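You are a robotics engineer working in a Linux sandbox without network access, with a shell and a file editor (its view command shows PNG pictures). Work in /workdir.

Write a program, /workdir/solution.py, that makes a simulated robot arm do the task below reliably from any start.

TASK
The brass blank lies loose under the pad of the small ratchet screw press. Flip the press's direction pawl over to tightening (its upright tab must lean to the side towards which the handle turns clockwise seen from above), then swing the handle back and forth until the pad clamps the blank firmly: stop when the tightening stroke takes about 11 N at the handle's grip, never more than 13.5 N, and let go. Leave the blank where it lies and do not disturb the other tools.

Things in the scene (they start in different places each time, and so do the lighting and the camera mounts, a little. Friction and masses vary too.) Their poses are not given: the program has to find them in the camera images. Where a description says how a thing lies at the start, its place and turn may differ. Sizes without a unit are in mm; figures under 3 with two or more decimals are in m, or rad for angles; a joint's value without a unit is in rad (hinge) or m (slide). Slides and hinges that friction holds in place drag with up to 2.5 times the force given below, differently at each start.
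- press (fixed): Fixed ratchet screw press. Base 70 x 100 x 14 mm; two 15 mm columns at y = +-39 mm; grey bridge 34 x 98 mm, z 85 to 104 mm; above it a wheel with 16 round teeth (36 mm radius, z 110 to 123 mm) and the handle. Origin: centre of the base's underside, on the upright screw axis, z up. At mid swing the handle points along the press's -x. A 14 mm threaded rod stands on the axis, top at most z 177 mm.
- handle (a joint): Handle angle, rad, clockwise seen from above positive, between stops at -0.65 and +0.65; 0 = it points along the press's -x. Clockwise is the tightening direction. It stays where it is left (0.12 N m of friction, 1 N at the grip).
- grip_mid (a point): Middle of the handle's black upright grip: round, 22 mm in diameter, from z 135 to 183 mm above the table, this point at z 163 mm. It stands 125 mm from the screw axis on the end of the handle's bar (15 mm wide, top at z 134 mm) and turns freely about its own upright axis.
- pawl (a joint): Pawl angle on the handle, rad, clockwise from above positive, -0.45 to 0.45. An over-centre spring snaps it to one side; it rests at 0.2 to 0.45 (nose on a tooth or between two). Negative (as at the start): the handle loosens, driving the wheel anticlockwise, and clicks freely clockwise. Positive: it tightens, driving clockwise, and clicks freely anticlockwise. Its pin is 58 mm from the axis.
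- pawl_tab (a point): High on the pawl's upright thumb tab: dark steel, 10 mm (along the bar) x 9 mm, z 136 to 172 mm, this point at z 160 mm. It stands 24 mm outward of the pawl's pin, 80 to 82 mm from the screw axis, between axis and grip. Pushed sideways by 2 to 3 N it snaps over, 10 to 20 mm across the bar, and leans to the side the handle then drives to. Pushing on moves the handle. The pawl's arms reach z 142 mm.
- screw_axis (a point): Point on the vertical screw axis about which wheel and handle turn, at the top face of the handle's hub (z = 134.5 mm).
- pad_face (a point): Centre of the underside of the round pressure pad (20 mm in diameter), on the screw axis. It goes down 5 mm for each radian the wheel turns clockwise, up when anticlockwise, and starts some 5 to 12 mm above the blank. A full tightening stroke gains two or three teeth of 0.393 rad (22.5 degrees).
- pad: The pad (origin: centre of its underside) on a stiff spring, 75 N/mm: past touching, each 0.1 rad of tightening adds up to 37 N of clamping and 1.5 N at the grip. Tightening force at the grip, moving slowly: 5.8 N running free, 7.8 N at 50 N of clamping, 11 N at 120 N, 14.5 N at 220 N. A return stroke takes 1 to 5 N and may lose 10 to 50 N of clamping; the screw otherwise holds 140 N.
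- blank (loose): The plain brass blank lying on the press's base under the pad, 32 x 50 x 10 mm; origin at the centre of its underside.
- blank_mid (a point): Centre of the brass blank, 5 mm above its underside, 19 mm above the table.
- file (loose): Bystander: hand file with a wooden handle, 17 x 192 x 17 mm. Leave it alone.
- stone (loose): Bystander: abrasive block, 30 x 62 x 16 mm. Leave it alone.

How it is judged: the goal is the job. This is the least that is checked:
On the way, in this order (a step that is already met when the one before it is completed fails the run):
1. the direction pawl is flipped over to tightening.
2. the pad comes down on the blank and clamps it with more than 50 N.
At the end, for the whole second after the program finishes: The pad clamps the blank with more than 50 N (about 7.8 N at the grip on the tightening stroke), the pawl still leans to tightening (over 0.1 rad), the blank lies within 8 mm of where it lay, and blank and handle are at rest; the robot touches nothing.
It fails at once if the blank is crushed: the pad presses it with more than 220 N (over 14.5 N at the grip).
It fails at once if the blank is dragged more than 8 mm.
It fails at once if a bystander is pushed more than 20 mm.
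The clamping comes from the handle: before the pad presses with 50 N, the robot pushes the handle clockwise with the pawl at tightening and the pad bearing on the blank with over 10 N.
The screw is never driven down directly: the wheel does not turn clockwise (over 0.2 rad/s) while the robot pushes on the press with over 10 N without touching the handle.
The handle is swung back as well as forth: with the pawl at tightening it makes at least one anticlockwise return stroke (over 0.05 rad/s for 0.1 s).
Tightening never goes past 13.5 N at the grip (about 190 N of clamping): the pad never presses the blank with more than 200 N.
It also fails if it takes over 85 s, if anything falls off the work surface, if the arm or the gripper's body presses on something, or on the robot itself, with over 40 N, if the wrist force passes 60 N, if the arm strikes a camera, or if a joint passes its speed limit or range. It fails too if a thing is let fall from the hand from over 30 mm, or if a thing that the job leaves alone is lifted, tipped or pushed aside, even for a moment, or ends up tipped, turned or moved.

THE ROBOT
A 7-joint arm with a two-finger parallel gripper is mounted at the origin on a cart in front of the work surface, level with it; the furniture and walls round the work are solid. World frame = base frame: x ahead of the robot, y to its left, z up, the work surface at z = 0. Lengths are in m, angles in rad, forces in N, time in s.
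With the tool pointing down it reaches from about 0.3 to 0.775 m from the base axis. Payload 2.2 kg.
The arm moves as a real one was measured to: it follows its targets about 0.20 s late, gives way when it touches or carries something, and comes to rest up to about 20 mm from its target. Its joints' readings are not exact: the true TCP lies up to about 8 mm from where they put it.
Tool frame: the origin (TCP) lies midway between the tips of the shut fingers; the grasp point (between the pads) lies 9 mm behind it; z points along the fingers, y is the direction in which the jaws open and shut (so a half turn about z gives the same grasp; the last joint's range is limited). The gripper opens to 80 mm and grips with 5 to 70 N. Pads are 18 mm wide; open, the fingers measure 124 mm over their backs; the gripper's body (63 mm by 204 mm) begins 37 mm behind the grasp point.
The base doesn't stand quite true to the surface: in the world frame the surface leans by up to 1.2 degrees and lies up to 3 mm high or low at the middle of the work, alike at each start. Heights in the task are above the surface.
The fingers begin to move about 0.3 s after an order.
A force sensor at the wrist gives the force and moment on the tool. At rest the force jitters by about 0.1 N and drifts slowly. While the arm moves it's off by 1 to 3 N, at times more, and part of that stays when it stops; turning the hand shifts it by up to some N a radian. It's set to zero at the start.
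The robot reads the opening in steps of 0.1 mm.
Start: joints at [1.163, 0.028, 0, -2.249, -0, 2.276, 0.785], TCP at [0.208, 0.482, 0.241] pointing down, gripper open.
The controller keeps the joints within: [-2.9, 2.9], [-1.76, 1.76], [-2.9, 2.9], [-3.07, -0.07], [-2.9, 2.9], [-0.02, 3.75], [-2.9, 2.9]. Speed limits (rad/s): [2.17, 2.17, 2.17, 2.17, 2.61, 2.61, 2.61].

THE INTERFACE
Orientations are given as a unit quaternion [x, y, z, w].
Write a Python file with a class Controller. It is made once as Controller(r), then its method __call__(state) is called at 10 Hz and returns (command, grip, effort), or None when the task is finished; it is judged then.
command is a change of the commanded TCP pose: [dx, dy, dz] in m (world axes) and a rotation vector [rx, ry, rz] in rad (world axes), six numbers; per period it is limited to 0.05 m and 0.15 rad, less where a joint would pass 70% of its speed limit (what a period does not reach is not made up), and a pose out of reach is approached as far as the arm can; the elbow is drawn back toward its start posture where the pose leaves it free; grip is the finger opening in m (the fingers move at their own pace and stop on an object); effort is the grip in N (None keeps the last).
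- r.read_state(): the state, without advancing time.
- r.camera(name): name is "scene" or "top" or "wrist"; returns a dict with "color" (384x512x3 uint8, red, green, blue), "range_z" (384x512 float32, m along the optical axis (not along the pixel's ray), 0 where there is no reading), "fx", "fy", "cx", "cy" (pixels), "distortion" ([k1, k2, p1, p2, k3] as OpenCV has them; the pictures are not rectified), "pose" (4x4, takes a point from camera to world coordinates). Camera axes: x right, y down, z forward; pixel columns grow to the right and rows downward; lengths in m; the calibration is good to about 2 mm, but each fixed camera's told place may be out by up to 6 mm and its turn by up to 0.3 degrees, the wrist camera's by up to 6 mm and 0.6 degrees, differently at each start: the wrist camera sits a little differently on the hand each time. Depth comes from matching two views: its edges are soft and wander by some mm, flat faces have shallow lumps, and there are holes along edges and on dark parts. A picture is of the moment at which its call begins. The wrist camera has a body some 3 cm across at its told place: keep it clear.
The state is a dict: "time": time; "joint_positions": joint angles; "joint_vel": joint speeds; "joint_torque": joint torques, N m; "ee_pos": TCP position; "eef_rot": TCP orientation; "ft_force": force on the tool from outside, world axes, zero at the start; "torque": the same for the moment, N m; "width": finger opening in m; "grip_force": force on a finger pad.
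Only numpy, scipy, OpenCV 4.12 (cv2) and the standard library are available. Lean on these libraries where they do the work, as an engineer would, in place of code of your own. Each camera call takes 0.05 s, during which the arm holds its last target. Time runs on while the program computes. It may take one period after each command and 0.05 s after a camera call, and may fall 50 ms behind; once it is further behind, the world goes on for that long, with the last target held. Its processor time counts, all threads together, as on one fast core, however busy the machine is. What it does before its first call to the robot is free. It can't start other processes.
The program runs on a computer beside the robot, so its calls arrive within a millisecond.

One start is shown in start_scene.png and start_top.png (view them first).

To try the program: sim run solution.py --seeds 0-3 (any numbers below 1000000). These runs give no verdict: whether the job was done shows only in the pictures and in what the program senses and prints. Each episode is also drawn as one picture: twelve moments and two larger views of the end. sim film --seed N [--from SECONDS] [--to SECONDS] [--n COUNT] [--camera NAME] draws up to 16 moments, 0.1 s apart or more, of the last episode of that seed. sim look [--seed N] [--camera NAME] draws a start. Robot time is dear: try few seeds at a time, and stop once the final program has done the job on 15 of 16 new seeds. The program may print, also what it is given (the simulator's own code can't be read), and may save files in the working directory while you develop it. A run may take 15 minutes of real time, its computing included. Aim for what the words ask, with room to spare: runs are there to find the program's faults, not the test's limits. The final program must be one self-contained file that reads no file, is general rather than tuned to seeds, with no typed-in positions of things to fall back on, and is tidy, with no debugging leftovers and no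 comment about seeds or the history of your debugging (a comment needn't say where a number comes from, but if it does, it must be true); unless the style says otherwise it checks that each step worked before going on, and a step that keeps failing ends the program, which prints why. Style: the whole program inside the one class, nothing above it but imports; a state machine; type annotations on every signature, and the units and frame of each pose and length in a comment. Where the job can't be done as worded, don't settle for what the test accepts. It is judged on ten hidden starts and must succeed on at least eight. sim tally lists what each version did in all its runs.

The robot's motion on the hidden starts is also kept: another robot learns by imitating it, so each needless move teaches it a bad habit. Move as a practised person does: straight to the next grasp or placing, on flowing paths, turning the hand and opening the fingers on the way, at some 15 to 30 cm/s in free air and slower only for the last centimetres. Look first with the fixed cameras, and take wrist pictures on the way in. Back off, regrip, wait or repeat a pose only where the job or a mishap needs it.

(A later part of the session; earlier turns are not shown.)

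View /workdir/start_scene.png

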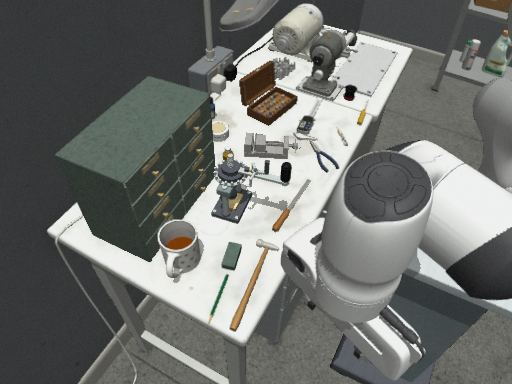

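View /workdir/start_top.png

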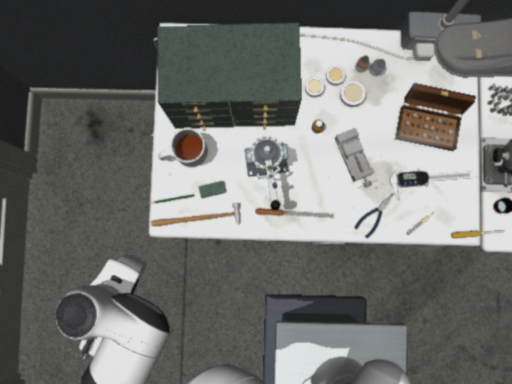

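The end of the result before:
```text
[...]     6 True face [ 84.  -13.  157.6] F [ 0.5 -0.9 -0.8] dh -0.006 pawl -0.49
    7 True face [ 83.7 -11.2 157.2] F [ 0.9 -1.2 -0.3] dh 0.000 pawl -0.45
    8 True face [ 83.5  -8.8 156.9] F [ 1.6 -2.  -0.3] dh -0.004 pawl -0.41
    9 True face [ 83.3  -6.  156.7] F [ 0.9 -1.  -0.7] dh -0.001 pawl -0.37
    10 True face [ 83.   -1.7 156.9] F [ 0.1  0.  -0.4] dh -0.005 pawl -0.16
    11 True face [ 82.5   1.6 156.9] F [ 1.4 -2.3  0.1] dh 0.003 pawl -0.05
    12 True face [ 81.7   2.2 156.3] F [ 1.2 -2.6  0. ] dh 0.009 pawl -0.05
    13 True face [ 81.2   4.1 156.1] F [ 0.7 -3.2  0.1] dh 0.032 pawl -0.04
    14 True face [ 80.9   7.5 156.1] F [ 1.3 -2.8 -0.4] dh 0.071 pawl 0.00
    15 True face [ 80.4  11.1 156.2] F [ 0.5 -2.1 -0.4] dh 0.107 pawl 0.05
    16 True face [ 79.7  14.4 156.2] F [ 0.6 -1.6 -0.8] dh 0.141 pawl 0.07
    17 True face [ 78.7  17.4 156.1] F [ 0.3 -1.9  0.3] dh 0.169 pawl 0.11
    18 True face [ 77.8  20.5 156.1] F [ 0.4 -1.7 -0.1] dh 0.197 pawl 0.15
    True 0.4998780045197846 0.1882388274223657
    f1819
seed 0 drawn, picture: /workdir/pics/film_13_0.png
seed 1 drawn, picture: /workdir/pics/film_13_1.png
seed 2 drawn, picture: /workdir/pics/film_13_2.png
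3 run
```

```bash
cd /workdir; cat > a2.py <<'E'
import pickle,sys,numpy as np
np.set_printoptions(precision=1,suppress=True,linewidth=200,floatmode='fixed')
for f in sys.argv[1:]:
    d=pickle.load(open(f'data/{f}.pkl','rb')); o=d['origin']; print(f)
    for st,p,tag in d['log']:
        if tag in('','flip'): continue
        q=st['ee_pos']-o; a=np.arctan2(q[1],-q[0]); c=p-o; ac=np.arctan2(c[1],-c[0])
        M=np.array([[-np.cos(a),np.sin(a),0],[np.sin(a),np.cos(a),0],[0,0,1]])
        print('%5.1f %6s a %.3f cmd %.3f r %.1f rc %.1f z %.1f'%(st['time'],tag,a-d['mid'],ac-d['mid'],np.hypot(*q[:2])*1e3,np.hypot(*c[:2])*1e3,q[2]*1e3),-M@st['ft_force'],'w %.1f'%(st['width']*1e3))
E
python3 a2.py f1305 f1819
```

View /workdir/pics/film_13_1.png

```text
f1305
  8.1  close a -0.418 cmd -0.444 r 117.8 rc 120.9 z 153.7 [-1.4 -0.4 -0.3] w 59.9
  8.2  close a -0.419 cmd -0.444 r 118.0 rc 120.9 z 153.6 [-0.9 -0.6  0.1] w 59.9
  8.3  close a -0.421 cmd -0.444 r 118.1 rc 120.9 z 153.5 [-1.4 -0.7 -0.4] w 59.9
  8.4  close a -0.422 cmd -0.444 r 118.2 rc 120.9 z 153.5 [-1.2 -0.3 -0.3] w 53.8
  8.5  close a -0.423 cmd -0.444 r 118.2 rc 120.9 z 153.5 [-1.1 -0.4 -0.3] w 44.2
  8.6  close a -0.423 cmd -0.444 r 118.2 rc 120.9 z 153.5 [-1.4 -0.8 -0.1] w 34.3
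  8.7  close a -0.423 cmd -0.444 r 118.2 rc 120.9 z 153.5 [-2.6  3.1  0.1] w 24.3
  8.8  close a -0.428 cmd -0.444 r 118.4 rc 120.9 z 153.5 [-1.7 -0.4 -0.1] w 21.1
  8.9  close a -0.428 cmd -0.444 r 118.4 rc 120.9 z 153.5 [-1.4 -0.6 -0.6] w 21.1
  9.0  close a -0.428 cmd -0.444 r 118.4 rc 120.9 z 153.5 [-1.5 -0.4 -0.6] w 21.1
  9.1  close a -0.428 cmd -0.444 r 118.4 rc 120.9 z 153.5 [-1.6 -0.7 -0.5] w 21.1
  9.2   0.04 a -0.427 cmd -0.403 r 118.4 rc 120.8 z 153.5 [-1.6 -0.1 -0.5] w 21.1
  9.3   0.04 a -0.426 cmd -0.361 r 118.4 rc 120.7 z 153.5 [-1.4  1.3 -0.6] w 21.1
  9.4   0.04 a -0.411 cmd -0.320 r 118.3 rc 120.6 z 153.5 [-2.2  1.3  0.1] w 21.1
  9.5   0.04 a -0.381 cmd -0.279 r 118.2 rc 120.5 z 153.5 [-2.1  2.2  0.2] w 21.1
  9.6   0.04 a -0.362 cmd -0.237 r 118.2 rc 120.4 z 153.6 [-1.3  5.5  0.2] w 21.1
  9.7   0.04 a -0.355 cmd -0.195 r 118.1 rc 120.4 z 153.6 [-1.5  7.0  0.0] w 21.1
  9.8   0.04 a -0.335 cmd -0.154 r 118.0 rc 120.3 z 153.6 [-2.8  7.2 -1.1] w 21.1
  9.9   0.04 a -0.302 cmd -0.112 r 118.0 rc 120.3 z 153.6 [-2.8  6.6  0.2] w 21.1
 10.0   0.04 a -0.262 cmd -0.071 r 117.9 rc 120.2 z 153.7 [-1.7  6.3  0.2] w 21.1
 10.1   0.04 a -0.222 cmd -0.029 r 117.8 rc 120.2 z 153.7 [-1.3  6.8 -0.1] w 21.1
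 10.2   0.04 a -0.183 cmd 0.012 r 117.7 rc 120.2 z 153.7 [-1.9  6.5 -1.4] w 21.1
 10.3   0.04 a -0.143 cmd 0.054 r 117.7 rc 120.2 z 153.7 [-1.6  7.8 -0.7] w 21.1
 10.4   0.04 a -0.101 cmd 0.096 r 117.6 rc 120.1 z 153.8 [-2.3  6.8 -0.7] w 21.1
 10.5   0.04 a -0.058 cmd 0.137 r 117.6 rc 120.1 z 153.8 [-2.1  6.9 -1.1] w 21.1
 10.6   0.04 a -0.015 cmd 0.179 r 117.8 rc 120.2 z 153.8 [ 0.6  7.0 -0.2] w 21.1
 10.7   0.04 a 0.027 cmd 0.220 r 117.8 rc 120.2 z 153.9 [0.9 7.0 1.8] w 21.1
 10.8   0.04 a 0.066 cmd 0.262 r 117.9 rc 120.2 z 154.0 [2.2 5.8 4.1] w 21.1
 10.9   0.04 a 0.102 cmd 0.304 r 118.0 rc 120.2 z 154.1 [3.9 6.4 3.3] w 21.1
 11.0   0.04 a 0.136 cmd 0.345 r 118.0 rc 120.3 z 154.1 [3.7 7.6 3.8] w 21.1
 11.1   0.04 a 0.171 cmd 0.387 r 118.0 rc 120.3 z 154.2 [2.5 7.1 3.1] w 21.1
 11.2   0.04 a 0.208 cmd 0.428 r 118.1 rc 120.4 z 154.2 [2.2 7.0 2.3] w 21.1
 11.3   0.04 a 0.247 cmd 0.470 r 118.1 rc 120.4 z 154.3 [1.5 6.6 2.4] w 21.1
 11.4   0.04 a 0.287 cmd 0.511 r 118.2 rc 120.5 z 154.3 [2.2 7.3 2.8] w 21.1
 11.5   0.04 a 0.328 cmd 0.553 r 118.4 rc 120.6 z 154.4 [1.1 7.5 1.8] w 21.1
 11.6   0.04 a 0.368 cmd 0.553 r 118.5 rc 120.6 z 154.4 [-0.1  6.9  1.1] w 21.1
 11.7   0.04 a 0.401 cmd 0.553 r 118.6 rc 120.6 z 154.4 [0.4 6.9 1.3] w 21.1
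 11.8   0.04 a 0.416 cmd 0.553 r 118.7 rc 120.6 z 154.5 [0.7 6.6 0.7] w 21.1
 11.9   0.04 a 0.419 cmd 0.553 r 118.7 rc 120.6 z 154.5 [0.5 7.0 0.5] w 21.1
 12.0   0.04 a 0.419 cmd 0.553 r 118.7 rc 120.6 z 154.5 [0.9 7.5 0.8] w 21.1
 12.1  -0.08 a 0.419 cmd 0.470 r 118.7 rc 120.4 z 154.5 [0.7 7.2 0.7] w 21.1
 12.2  -0.08 a 0.418 cmd 0.387 r 118.6 rc 120.3 z 154.5 [-0.9  4.0  0.6] w 21.1
 12.3  -0.08 a 0.412 cmd 0.304 r 118.5 rc 120.2 z 154.3 [-3.2  1.6 -3.9] w 21.1
 12.4  -0.08 a 0.394 cmd 0.220 r 118.4 rc 120.2 z 154.3 [-2.0 -1.2 -2.2] w 21.1
 12.5  -0.08 a 0.358 cmd 0.137 r 118.3 rc 120.1 z 154.3 [-3.7 -2.3 -3.3] w 21.1
 12.6  -0.08 a 0.296 cmd 0.054 r 118.1 rc 120.2 z 154.2 [-3.5 -3.2 -2.5] w 21.1
 12.7  -0.08 a 0.216 cmd -0.029 r 117.8 rc 120.2 z 154.1 [-3.9 -2.2 -3.6] w 21.1
 12.8  -0.08 a 0.126 cmd -0.112 r 117.7 rc 120.3 z 154.0 [-2.9 -1.9 -1.5] w 21.1
 12.9  -0.08 a 0.031 cmd -0.195 r 117.6 rc 120.4 z 153.9 [-0.5 -2.2 -1.2] w 21.1
 13.0  -0.08 a -0.063 cmd -0.279 r 117.6 rc 120.5 z 153.9 [-2.9 -0.8 -2.0] w 21.1
 13.1  -0.08 a -0.151 cmd -0.361 r 117.9 rc 120.7 z 153.9 [ 4.3 -3.6  6.1] w 21.1
 13.2  -0.08 a -0.227 cmd -0.444 r 118.0 rc 120.9 z 153.9 [ 4.9 -2.8  4.8] w 21.1
 13.3  -0.08 a -0.295 cmd -0.527 r 118.1 rc 121.1 z 153.8 [ 5.2 -3.4  4.4] w 21.1
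 13.4  -0.08 a -0.366 cmd -0.527 r 118.3 rc 121.1 z 153.8 [ 3.5 -1.9  4.7] w 21.1
 13.5  -0.08 a -0.423 cmd -0.527 r 118.4 rc 121.1 z 153.8 [ 3.0 -2.1  3.3] w 21.1
 13.6  -0.08 a -0.447 cmd -0.527 r 118.5 rc 121.1 z 153.8 [ 2.8 -1.6  3.4] w 21.1
 13.7  -0.08 a -0.449 cmd -0.527 r 118.5 rc 121.1 z 153.8 [ 2.7 -2.1  3.5] w 21.1
 13.8  -0.08 a -0.449 cmd -0.527 r 118.5 rc 121.1 z 153.8 [ 2.9 -2.1  3.3] w 21.1
 13.9   0.04 a -0.449 cmd -0.486 r 118.5 rc 121.0 z 153.8 [ 2.9 -2.2  3.4] w 21.1
 14.0   0.04 a -0.449 cmd -0.444 r 118.4 rc 120.9 z 153.8 [ 2.1 -0.4  3.2] w 21.1
 14.1   0.04 a -0.448 cmd -0.403 r 118.4 rc 120.8 z 153.8 [0.8 1.1 3.0] w 21.1
 14.2   0.04 a -0.443 cmd -0.361 r 118.2 rc 120.7 z 153.7 [-2.1  1.8 -1.6] w 21.1
 14.3   0.04 a -0.431 cmd -0.320 r 118.2 rc 120.6 z 153.7 [-2.7  2.0 -1.4] w 21.1
 14.4   0.04 a -0.405 cmd -0.279 r 118.1 rc 120.5 z 153.7 [-3.0  1.6 -2.2] w 21.1
 14.5   0.04 a -0.367 cmd -0.237 r 118.0 rc 120.4 z 153.7 [-3.0  0.3 -0.6] w 21.1
 14.6   0.04 a -0.324 cmd -0.195 r 117.9 rc 120.4 z 153.7 [-1.9  1.1 -1.1] w 21.1
 14.7   0.04 a -0.282 cmd -0.154 r 117.8 rc 120.3 z 153.7 [-1.9  1.8 -1.4] w 21.1
 14.8   0.04 a -0.241 cmd -0.112 r 117.7 rc 120.3 z 153.8 [-2.3  1.9 -1.4] w 21.1
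 14.9   0.04 a -0.200 cmd -0.071 r 117.7 rc 120.2 z 153.8 [-2.8  2.0 -1.7] w 21.1
 15.0   0.04 a -0.157 cmd -0.029 r 117.6 rc 120.2 z 153.8 [-2.5  2.8 -2.5] w 21.1
 15.1   0.04 a -0.114 cmd 0.012 r 117.6 rc 120.2 z 153.8 [-3.6  2.8 -2.2] w 21.1
 15.2   0.04 a -0.070 cmd 0.054 r 117.5 rc 120.2 z 153.9 [-3.3  2.5 -0.7] w 21.1
 15.3   0.04 a -0.027 cmd 0.096 r 117.6 rc 120.1 z 153.9 [-2.3  1.1 -0.9] w 21.1
 15.4   0.04 a 0.005 cmd 0.137 r 117.8 rc 120.1 z 153.9 [ 1.9  6.6 -0.3] w 21.1
 15.5   0.04 a 0.010 cmd 0.179 r 117.8 rc 120.2 z 154.0 [2.2 6.8 1.4] w 21.1
 15.6   0.04 a 0.021 cmd 0.220 r 117.8 rc 120.2 z 154.0 [2.5 7.5 3.5] w 21.1
 15.7   0.04 a 0.046 cmd 0.262 r 117.9 rc 120.2 z 154.1 [2.8 7.9 4.8] w 21.1
 15.8   0.04 a 0.084 cmd 0.304 r 117.9 rc 120.2 z 154.1 [3.4 7.0 5.0] w 21.1
 15.9   0.04 a 0.127 cmd 0.345 r 117.9 rc 120.3 z 154.2 [2.8 6.9 4.5] w 21.1
 16.0   0.04 a 0.171 cmd 0.387 r 118.0 rc 120.3 z 154.2 [2.8 7.9 2.6] w 21.1
 16.1   0.04 a 0.213 cmd 0.428 r 118.1 rc 120.4 z 154.3 [1.4 7.8 2.7] w 21.1
 16.2   0.04 a 0.252 cmd 0.470 r 118.1 rc 120.4 z 154.3 [0.5 6.8 1.8] w 21.1
 16.3   0.04 a 0.291 cmd 0.511 r 118.2 rc 120.5 z 154.4 [1.0 6.2 1.4] w 21.1
 16.4   0.04 a 0.330 cmd 0.553 r 118.3 rc 120.6 z 154.4 [0.6 7.1 0.9] w 21.1
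 16.5   0.04 a 0.371 cmd 0.553 r 118.5 rc 120.6 z 154.5 [0.4 7.3 1.1] w 21.1
 16.6   0.04 a 0.402 cmd 0.553 r 118.6 rc 120.6 z 154.5 [0.5 6.4 0.6] w 21.1
 16.7   0.04 a 0.418 cmd 0.553 r 118.7 rc 120.6 z 154.5 [0.3 6.7 0.1] w 21.1
 16.8   0.04 a 0.420 cmd 0.553 r 118.7 rc 120.6 z 154.5 [0.4 7.0 0.2] w 21.1
 16.9   0.04 a 0.420 cmd 0.553 r 118.7 rc 120.6 z 154.5 [0.7 6.9 0.3] w 21.1
 17.0  -0.04 a 0.420 cmd 0.511 r 118.7 rc 120.5 z 154.5 [0.6 6.8 0.1] w 21.1
 17.1  -0.04 a 0.420 cmd 0.470 r 118.7 rc 120.4 z 154.5 [0.1 5.8 0.2] w 21.1
 17.2  -0.04 a 0.419 cmd 0.428 r 118.6 rc 120.4 z 154.5 [-0.6  4.0  0.2] w 21.1
 17.3  -0.04 a 0.417 cmd 0.387 r 118.6 rc 120.3 z 154.4 [-2.0  2.8 -1.1] w 21.1
 17.4  -0.04 a 0.412 cmd 0.345 r 118.5 rc 120.3 z 154.4 [-3.0  1.6 -2.4] w 21.1
 17.5  -0.04 a 0.403 cmd 0.304 r 118.5 rc 120.2 z 154.3 [-2.4 -0.9 -1.6] w 21.1
 17.6  -0.04 a 0.390 cmd 0.262 r 118.4 rc 120.2 z 154.3 [-2.8 -1.7 -2.1] w 21.1
 17.7  -0.04 a 0.366 cmd 0.220 r 118.3 rc 120.2 z 154.3 [-2.5 -2.8 -1.2] w 21.1
 17.8  -0.04 a 0.331 cmd 0.179 r 118.2 rc 120.2 z 154.3 [-2.7 -1.9 -1.7] w 21.1
 17.9  -0.04 a 0.292 cmd 0.137 r 118.1 rc 120.1 z 154.2 [-1.8 -2.6 -1.3] w 21.1
 18.0  -0.04 a 0.253 cmd 0.096 r 118.0 rc 120.1 z 154.2 [-2.5 -2.1 -1.5] w 21.1
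 18.1  -0.04 a 0.214 cmd 0.054 r 117.9 rc 120.2 z 154.1 [-1.6 -2.2 -1.4] w 21.1
 18.2  -0.04 a 0.172 cmd 0.012 r 117.8 rc 120.2 z 154.1 [-1.7 -2.1 -1.9] w 21.1
 18.3  -0.04 a 0.127 cmd -0.029 r 117.7 rc 120.2 z 154.0 [-1.9 -2.6 -1.2] w 21.1
 18.4  -0.04 a 0.082 cmd -0.071 r 117.7 rc 120.2 z 154.0 [-1.7 -1.5 -1.2] w 21.1
 18.5  -0.04 a 0.037 cmd -0.112 r 117.6 rc 120.3 z 153.9 [-3.1 -2.3 -2.1] w 21.1
 18.6  -0.04 a -0.008 cmd -0.154 r 117.6 rc 120.3 z 153.9 [-2.9 -2.2 -1.3] w 21.1
 18.7  -0.04 a -0.053 cmd -0.195 r 117.6 rc 120.4 z 153.9 [-2.4 -1.4 -1.7] w 21.1
 18.8  -0.04 a -0.096 cmd -0.237 r 117.7 rc 120.4 z 153.9 [-0.1 -2.2  0.6] w 21.1
 18.9  -0.04 a -0.136 cmd -0.279 r 117.9 rc 120.5 z 153.9 [ 3.5 -1.7  4.2] w 21.1
 19.0  -0.04 a -0.170 cmd -0.320 r 117.9 rc 120.6 z 153.9 [ 4.2 -2.9  5.6] w 21.1
 19.1  -0.04 a -0.203 cmd -0.361 r 118.0 rc 120.7 z 153.9 [ 4.9 -2.9  5.6] w 21.1
 19.2  -0.04 a -0.238 cmd -0.403 r 118.0 rc 120.8 z 153.9 [ 4.0 -2.6  4.8] w 21.1
 19.3  -0.04 a -0.275 cmd -0.444 r 118.1 rc 120.9 z 153.9 [ 4.3 -2.3  5.5] w 21.1
 19.4  -0.04 a -0.315 cmd -0.486 r 118.1 rc 121.0 z 153.8 [ 4.1 -1.5  4.7] w 21.1
 19.5  -0.04 a -0.355 cmd -0.527 r 118.2 rc 121.1 z 153.8 [ 3.5 -2.9  3.6] w 21.1
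 19.6  -0.04 a -0.396 cmd -0.568 r 118.3 rc 121.2 z 153.8 [ 2.7 -2.5  3.2] w 21.1
 19.7  -0.04 a -0.437 cmd -0.609 r 118.4 rc 121.3 z 153.8 [ 1.4 -2.3  2.9] w 21.1
 19.8  -0.04 a -0.478 cmd -0.650 r 118.5 rc 121.5 z 153.8 [ 2.6 -1.2  3.1] w 21.1
 19.9  -0.04 a -0.518 cmd -0.692 r 118.7 rc 121.6 z 153.8 [ 2.0 -3.0  3.1] w 21.1
 20.0  -0.04 a -0.558 cmd -0.733 r 118.8 rc 121.8 z 153.8 [ 1.1 -3.3  2.2] w 21.1
 20.1  -0.04 a -0.596 cmd -0.774 r 119.0 rc 121.9 z 153.8 [ 1.3 -4.0  3.0] w 21.1
 20.2  -0.04 a -0.634 cmd -0.774 r 119.1 rc 121.9 z 153.8 [ 1.8 -3.9  1.2] w 21.1
 20.3  -0.04 a -0.665 cmd -0.774 r 119.3 rc 121.9 z 153.7 [ 0.9 -2.9  2.2] w 21.1
 20.4  -0.04 a -0.680 cmd -0.774 r 119.4 rc 121.9 z 153.7 [ 1.6 -5.7  0.8] w 21.1
 20.5  -0.04 a -0.679 cmd -0.774 r 119.4 rc 121.9 z 153.7 [ 1.8 -4.1  1.4] w 21.1
 20.6  -0.04 a -0.679 cmd -0.774 r 119.4 rc 121.9 z 153.7 [ 1.7 -4.2  1.6] w 21.1
f1819
  9.0  close a 0.412 cmd 0.394 r 121.9 rc 122.8 z 153.0 [-0.2  0.8  0.2] w 59.9
  9.1  close a 0.411 cmd 0.394 r 122.0 rc 122.8 z 152.9 [-0.0  0.9  0.1] w 59.9
  9.2  close a 0.411 cmd 0.394 r 122.0 rc 122.8 z 152.9 [-0.2  0.8  0.2] w 59.9
  9.3  close a 0.411 cmd 0.394 r 122.0 rc 122.8 z 152.9 [-0.1  0.9  0.3] w 53.8
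  9.4  close a 0.411 cmd 0.394 r 122.0 rc 122.8 z 152.9 [-0.2  0.8  0.0] w 44.2
  9.5  close a 0.411 cmd 0.394 r 122.0 rc 122.8 z 152.9 [-0.0  0.8  0.2] w 34.3
  9.6  close a 0.407 cmd 0.394 r 121.7 rc 122.8 z 152.9 [ 1.2  2.8 -0.8] w 24.4
  9.7  close a 0.406 cmd 0.394 r 121.6 rc 122.8 z 152.9 [0.1 1.2 0.2] w 21.2
  9.8  close a 0.406 cmd 0.394 r 121.6 rc 122.8 z 152.9 [0.1 1.1 0.0] w 21.2
  9.9  close a 0.406 cmd 0.394 r 121.6 rc 122.8 z 152.9 [-0.1  1.0 -0.1] w 21.2
 10.0  close a 0.406 cmd 0.394 r 121.6 rc 122.8 z 152.9 [-0.1  1.1 -0.0] w 21.2
 10.1   0.04 a 0.406 cmd 0.435 r 121.6 rc 122.9 z 152.9 [-0.2  1.1  0.2] w 21.2
 10.2   0.04 a 0.407 cmd 0.475 r 121.6 rc 123.0 z 152.9 [ 0.5  2.0 -0.1] w 21.2
 10.3   0.04 a 0.407 cmd 0.516 r 121.6 rc 123.1 z 153.0 [1.4 2.8 1.0] w 21.2
 10.4   0.04 a 0.410 cmd 0.556 r 121.7 rc 123.3 z 153.1 [1.3 3.3 2.8] w 21.2
 10.5   0.04 a 0.424 cmd 0.556 r 121.6 rc 123.3 z 153.1 [1.2 3.2 2.6] w 21.2
 10.6   0.04 a 0.446 cmd 0.556 r 121.6 rc 123.3 z 153.1 [1.2 2.8 2.3] w 21.2
 10.7   0.04 a 0.456 cmd 0.556 r 121.6 rc 123.3 z 153.1 [0.9 3.9 0.9] w 21.2
 10.8   0.04 a 0.456 cmd 0.556 r 121.6 rc 123.3 z 153.1 [0.6 4.3 0.7] w 21.2
 10.9   0.04 a 0.455 cmd 0.556 r 121.6 rc 123.3 z 153.1 [0.7 4.2 0.9] w 21.2
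 11.0  -0.08 a 0.456 cmd 0.475 r 121.6 rc 123.0 z 153.1 [0.6 4.2 1.0] w 21.2
 11.1  -0.08 a 0.455 cmd 0.394 r 121.6 rc 122.8 z 153.0 [ 1.1  2.9 -0.4] w 21.2
 11.2  -0.08 a 0.450 cmd 0.312 r 121.6 rc 122.6 z 153.0 [ 0.8 -0.6 -0.9] w 21.2
 11.3  -0.08 a 0.431 cmd 0.231 r 121.6 rc 122.3 z 152.9 [-0.4 -1.7 -1.0] w 21.2
 11.4  -0.08 a 0.386 cmd 0.149 r 121.6 rc 122.1 z 152.9 [-0.6 -1.0 -1.2] w 21.2
 11.5  -0.08 a 0.318 cmd 0.067 r 121.6 rc 122.0 z 152.8 [-2.0 -1.7  0.3] w 21.2
 11.6  -0.08 a 0.239 cmd -0.015 r 121.7 rc 121.8 z 152.7 [-2.5 -1.5  0.1] w 21.2
 11.7  -0.08 a 0.153 cmd -0.097 r 121.8 rc 121.7 z 152.6 [-3.0 -2.1 -0.1] w 21.2
 11.8  -0.08 a 0.064 cmd -0.179 r 121.9 rc 121.6 z 152.5 [-4.1 -1.2 -1.3] w 21.2
 11.9  -0.08 a -0.026 cmd -0.262 r 122.1 rc 121.5 z 152.4 [-3.8 -1.1 -1.2] w 21.2
 12.0  -0.08 a -0.112 cmd -0.344 r 122.3 rc 121.4 z 152.3 [-3.6 -1.2 -1.0] w 21.2
 12.1  -0.08 a -0.196 cmd -0.426 r 122.6 rc 121.4 z 152.2 [-3.9 -2.5  0.5] w 21.2
 12.2  -0.08 a -0.281 cmd -0.509 r 122.8 rc 121.3 z 152.1 [-3.3 -0.6 -0.4] w 21.2
 12.3  -0.08 a -0.367 cmd -0.509 r 123.1 rc 121.3 z 152.0 [-3.6 -0.8 -0.4] w 21.2
 12.4  -0.08 a -0.434 cmd -0.509 r 123.4 rc 121.3 z 152.0 [-3.4 -1.3 -0.5] w 21.2
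 12.5  -0.08 a -0.462 cmd -0.509 r 123.5 rc 121.3 z 151.9 [-3.6 -0.4  0.3] w 21.2
 12.6  -0.08 a -0.463 cmd -0.509 r 123.6 rc 121.3 z 151.9 [-3.7 -0.9  0.3] w 21.2
 12.7  -0.08 a -0.463 cmd -0.509 r 123.6 rc 121.3 z 151.9 [-3.4 -0.7 -0.2] w 21.2
 12.8   0.04 a -0.463 cmd -0.468 r 123.6 rc 121.3 z 151.9 [-3.2 -1.2  0.1] w 21.2
 12.9   0.04 a -0.462 cmd -0.426 r 123.6 rc 121.4 z 151.9 [-3.5  1.4  0.0] w 21.2
 13.0   0.04 a -0.458 cmd -0.385 r 123.6 rc 121.4 z 151.9 [-3.4  2.7  0.1] w 21.2
 13.1   0.04 a -0.439 cmd -0.344 r 123.5 rc 121.4 z 151.9 [-2.6  2.3 -0.2] w 21.2
 13.2   0.04 a -0.408 cmd -0.303 r 123.4 rc 121.4 z 152.0 [-2.3  2.8  1.2] w 21.2
 13.3   0.04 a -0.371 cmd -0.262 r 123.3 rc 121.5 z 152.1 [-0.8  1.2  3.5] w 21.2
 13.4   0.04 a -0.342 cmd -0.220 r 123.2 rc 121.5 z 152.2 [0.2 6.8 4.3] w 21.2
 13.5   0.04 a -0.339 cmd -0.179 r 123.2 rc 121.6 z 152.2 [0.1 7.3 4.2] w 21.2
 13.6   0.04 a -0.331 cmd -0.138 r 123.2 rc 121.6 z 152.2 [-0.1  8.2  4.3] w 21.2
 13.7   0.04 a -0.309 cmd -0.097 r 123.2 rc 121.7 z 152.2 [1.4 8.2 4.5] w 21.2
 13.8   0.04 a -0.277 cmd -0.056 r 123.1 rc 121.7 z 152.3 [2.1 8.0 4.4] w 21.2
 13.9   0.04 a -0.240 cmd -0.015 r 122.9 rc 121.8 z 152.3 [2.4 7.2 3.2] w 21.2
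 14.0   0.04 a -0.199 cmd 0.026 r 122.8 rc 121.9 z 152.3 [1.1 7.8 3.8] w 21.2
 14.1   0.04 a -0.159 cmd 0.067 r 122.7 rc 122.0 z 152.4 [2.5 7.7 3.2] w 21.2
 14.2   0.04 a -0.119 cmd 0.108 r 122.6 rc 122.1 z 152.5 [1.0 7.8 2.6] w 21.2
 14.3   0.04 a -0.079 cmd 0.149 r 122.5 rc 122.1 z 152.5 [1.4 6.5 2.7] w 21.2
 14.4   0.04 a -0.040 cmd 0.190 r 122.4 rc 122.2 z 152.5 [1.0 8.1 2.6] w 21.2
 14.5   0.04 a 0.000 cmd 0.231 r 122.2 rc 122.3 z 152.6 [0.4 7.9 1.8] w 21.2
 14.6   0.04 a 0.041 cmd 0.272 r 122.2 rc 122.4 z 152.7 [-0.1  6.9  0.9] w 21.2
 14.7   0.04 a 0.080 cmd 0.312 r 122.1 rc 122.6 z 152.7 [0.6 7.4 0.7] w 21.2
 14.8   0.04 a 0.119 cmd 0.353 r 122.0 rc 122.7 z 152.8 [-0.6  7.8  1.2] w 21.2
 14.9   0.04 a 0.158 cmd 0.394 r 121.9 rc 122.8 z 152.8 [0.2 7.6 0.9] w 21.2
 15.0   0.04 a 0.198 cmd 0.435 r 121.9 rc 122.9 z 152.9 [-0.7  7.9  0.8] w 21.2
 15.1   0.04 a 0.238 cmd 0.475 r 121.8 rc 123.0 z 152.9 [-2.0  7.1  0.6] w 21.2
 15.2   0.04 a 0.278 cmd 0.516 r 121.8 rc 123.1 z 152.9 [-0.2  6.5  1.1] w 21.2
 15.3   0.04 a 0.318 cmd 0.556 r 121.7 rc 123.3 z 153.0 [-0.6  7.5  0.3] w 21.2
 15.4   0.04 a 0.358 cmd 0.556 r 121.7 rc 123.3 z 153.1 [-0.0  7.5 -0.3] w 21.2
 15.5   0.04 a 0.392 cmd 0.556 r 121.6 rc 123.3 z 153.1 [-0.8  6.7 -0.4] w 21.2
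 15.6   0.04 a 0.410 cmd 0.556 r 121.6 rc 123.3 z 153.1 [-0.6  7.5 -0.4] w 21.2
 15.7   0.04 a 0.415 cmd 0.556 r 121.6 rc 123.3 z 153.1 [-0.2  7.2 -0.4] w 21.2
 15.8   0.04 a 0.415 cmd 0.556 r 121.6 rc 123.3 z 153.1 [-0.2  7.2 -0.1] w 21.2
 15.9  -0.04 a 0.415 cmd 0.516 r 121.6 rc 123.1 z 153.1 [-0.2  7.1  0.1] w 21.2
 16.0  -0.04 a 0.415 cmd 0.475 r 121.6 rc 123.0 z 153.1 [-0.3  7.0  0.3] w 21.2
 16.1  -0.04 a 0.415 cmd 0.435 r 121.7 rc 122.9 z 153.0 [-0.0  6.1 -0.6] w 21.2
 16.2  -0.04 a 0.414 cmd 0.394 r 121.6 rc 122.8 z 153.0 [-0.5  4.5 -1.8] w 21.2
 16.3  -0.04 a 0.411 cmd 0.353 r 121.6 rc 122.7 z 152.9 [-0.1  2.4 -1.8] w 21.2
 16.4  -0.04 a 0.401 cmd 0.312 r 121.6 rc 122.6 z 152.9 [ 0.7 -0.0  0.3] w 21.2
 16.5  -0.04 a 0.390 cmd 0.272 r 121.6 rc 122.4 z 152.9 [ 0.8 -1.2  0.4] w 21.2
 16.6  -0.04 a 0.371 cmd 0.231 r 121.6 rc 122.3 z 152.9 [-0.1 -0.9 -0.1] w 21.2
 16.7  -0.04 a 0.341 cmd 0.190 r 121.6 rc 122.2 z 152.9 [-0.8 -0.8  0.0] w 21.2
 16.8  -0.04 a 0.304 cmd 0.149 r 121.7 rc 122.1 z 152.8 [-1.1 -0.5  0.6] w 21.2
 16.9  -0.04 a 0.265 cmd 0.108 r 121.7 rc 122.1 z 152.8 [-1.0 -0.6 -1.7] w 21.2
 17.0  -0.04 a 0.225 cmd 0.067 r 121.8 rc 122.0 z 152.7 [-0.0 -1.1  1.1] w 21.2
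 17.1  -0.04 a 0.184 cmd 0.026 r 121.8 rc 121.9 z 152.7 [-1.3 -3.1  0.6] w 21.2
 17.2  -0.04 a 0.141 cmd -0.015 r 121.9 rc 121.8 z 152.6 [-2.2 -1.2  0.8] w 21.2
 17.3  -0.04 a 0.099 cmd -0.056 r 121.9 rc 121.7 z 152.6 [-1.7 -1.6 -0.1] w 21.2
 17.4  -0.04 a 0.056 cmd -0.097 r 122.0 rc 121.7 z 152.5 [-2.0 -1.6  0.3] w 21.2
 17.5  -0.04 a 0.012 cmd -0.138 r 122.1 rc 121.6 z 152.5 [-1.7 -0.9  1.1] w 21.2
 17.6  -0.04 a -0.031 cmd -0.179 r 122.2 rc 121.6 z 152.4 [-1.3 -1.1 -0.6] w 21.2
 17.7  -0.04 a -0.074 cmd -0.220 r 122.3 rc 121.5 z 152.3 [-2.3 -0.9  0.8] w 21.2
 17.8  -0.04 a -0.115 cmd -0.262 r 122.4 rc 121.5 z 152.3 [-3.0 -1.2 -0.0] w 21.2
 17.9  -0.04 a -0.154 cmd -0.303 r 122.5 rc 121.4 z 152.3 [-3.4 -1.4  0.2] w 21.2
 18.0  -0.04 a -0.194 cmd -0.344 r 122.6 rc 121.4 z 152.2 [-3.2 -1.7 -0.1] w 21.2
 18.1  -0.04 a -0.235 cmd -0.385 r 122.7 rc 121.4 z 152.2 [-3.0 -2.6  0.4] w 21.2
 18.2  -0.04 a -0.278 cmd -0.426 r 122.8 rc 121.4 z 152.1 [-3.0 -1.3 -0.4] w 21.2
 18.3  -0.04 a -0.322 cmd -0.468 r 122.9 rc 121.3 z 152.1 [-3.5 -2.3 -0.6] w 21.2
 18.4  -0.04 a -0.366 cmd -0.509 r 123.1 rc 121.3 z 152.0 [-3.7 -1.5  0.1] w 21.2
 18.5  -0.04 a -0.409 cmd -0.550 r 123.3 rc 121.3 z 152.0 [-3.1 -2.8  0.5] w 21.2
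 18.6  -0.04 a -0.453 cmd -0.591 r 123.4 rc 121.3 z 152.0 [-4.1 -1.8  0.4] w 21.2
 18.7  -0.04 a -0.495 cmd -0.632 r 123.6 rc 121.4 z 152.0 [-2.6 -1.1  0.8] w 21.2
 18.8  -0.04 a -0.534 cmd -0.674 r 123.9 rc 121.4 z 152.0 [ 0.0 -2.4  4.5] w 21.2
 18.9  -0.04 a -0.570 cmd -0.715 r 124.0 rc 121.4 z 152.0 [ 0.2 -2.2  5.4] w 21.2
 19.0  -0.04 a -0.605 cmd -0.756 r 124.2 rc 121.4 z 152.0 [ 1.2 -2.5  5.9] w 21.2
 19.1  -0.04 a -0.640 cmd -0.756 r 124.4 rc 121.4 z 152.0 [ 1.9 -1.5  5.1] w 21.2
 19.2  -0.04 a -0.666 cmd -0.756 r 124.6 rc 121.4 z 151.9 [ 1.5 -1.7  4.8] w 21.2
 19.3  -0.04 a -0.672 cmd -0.756 r 124.6 rc 121.4 z 151.9 [ 1.3 -3.2  3.7] w 21.2
 19.4  -0.04 a -0.672 cmd -0.756 r 124.6 rc 121.4 z 151.9 [ 1.3 -3.1  3.7] w 21.2
 19.5  -0.04 a -0.672 cmd -0.756 r 124.6 rc 121.4 z 151.9 [ 1.3 -3.1  4.0] w 21.2
```

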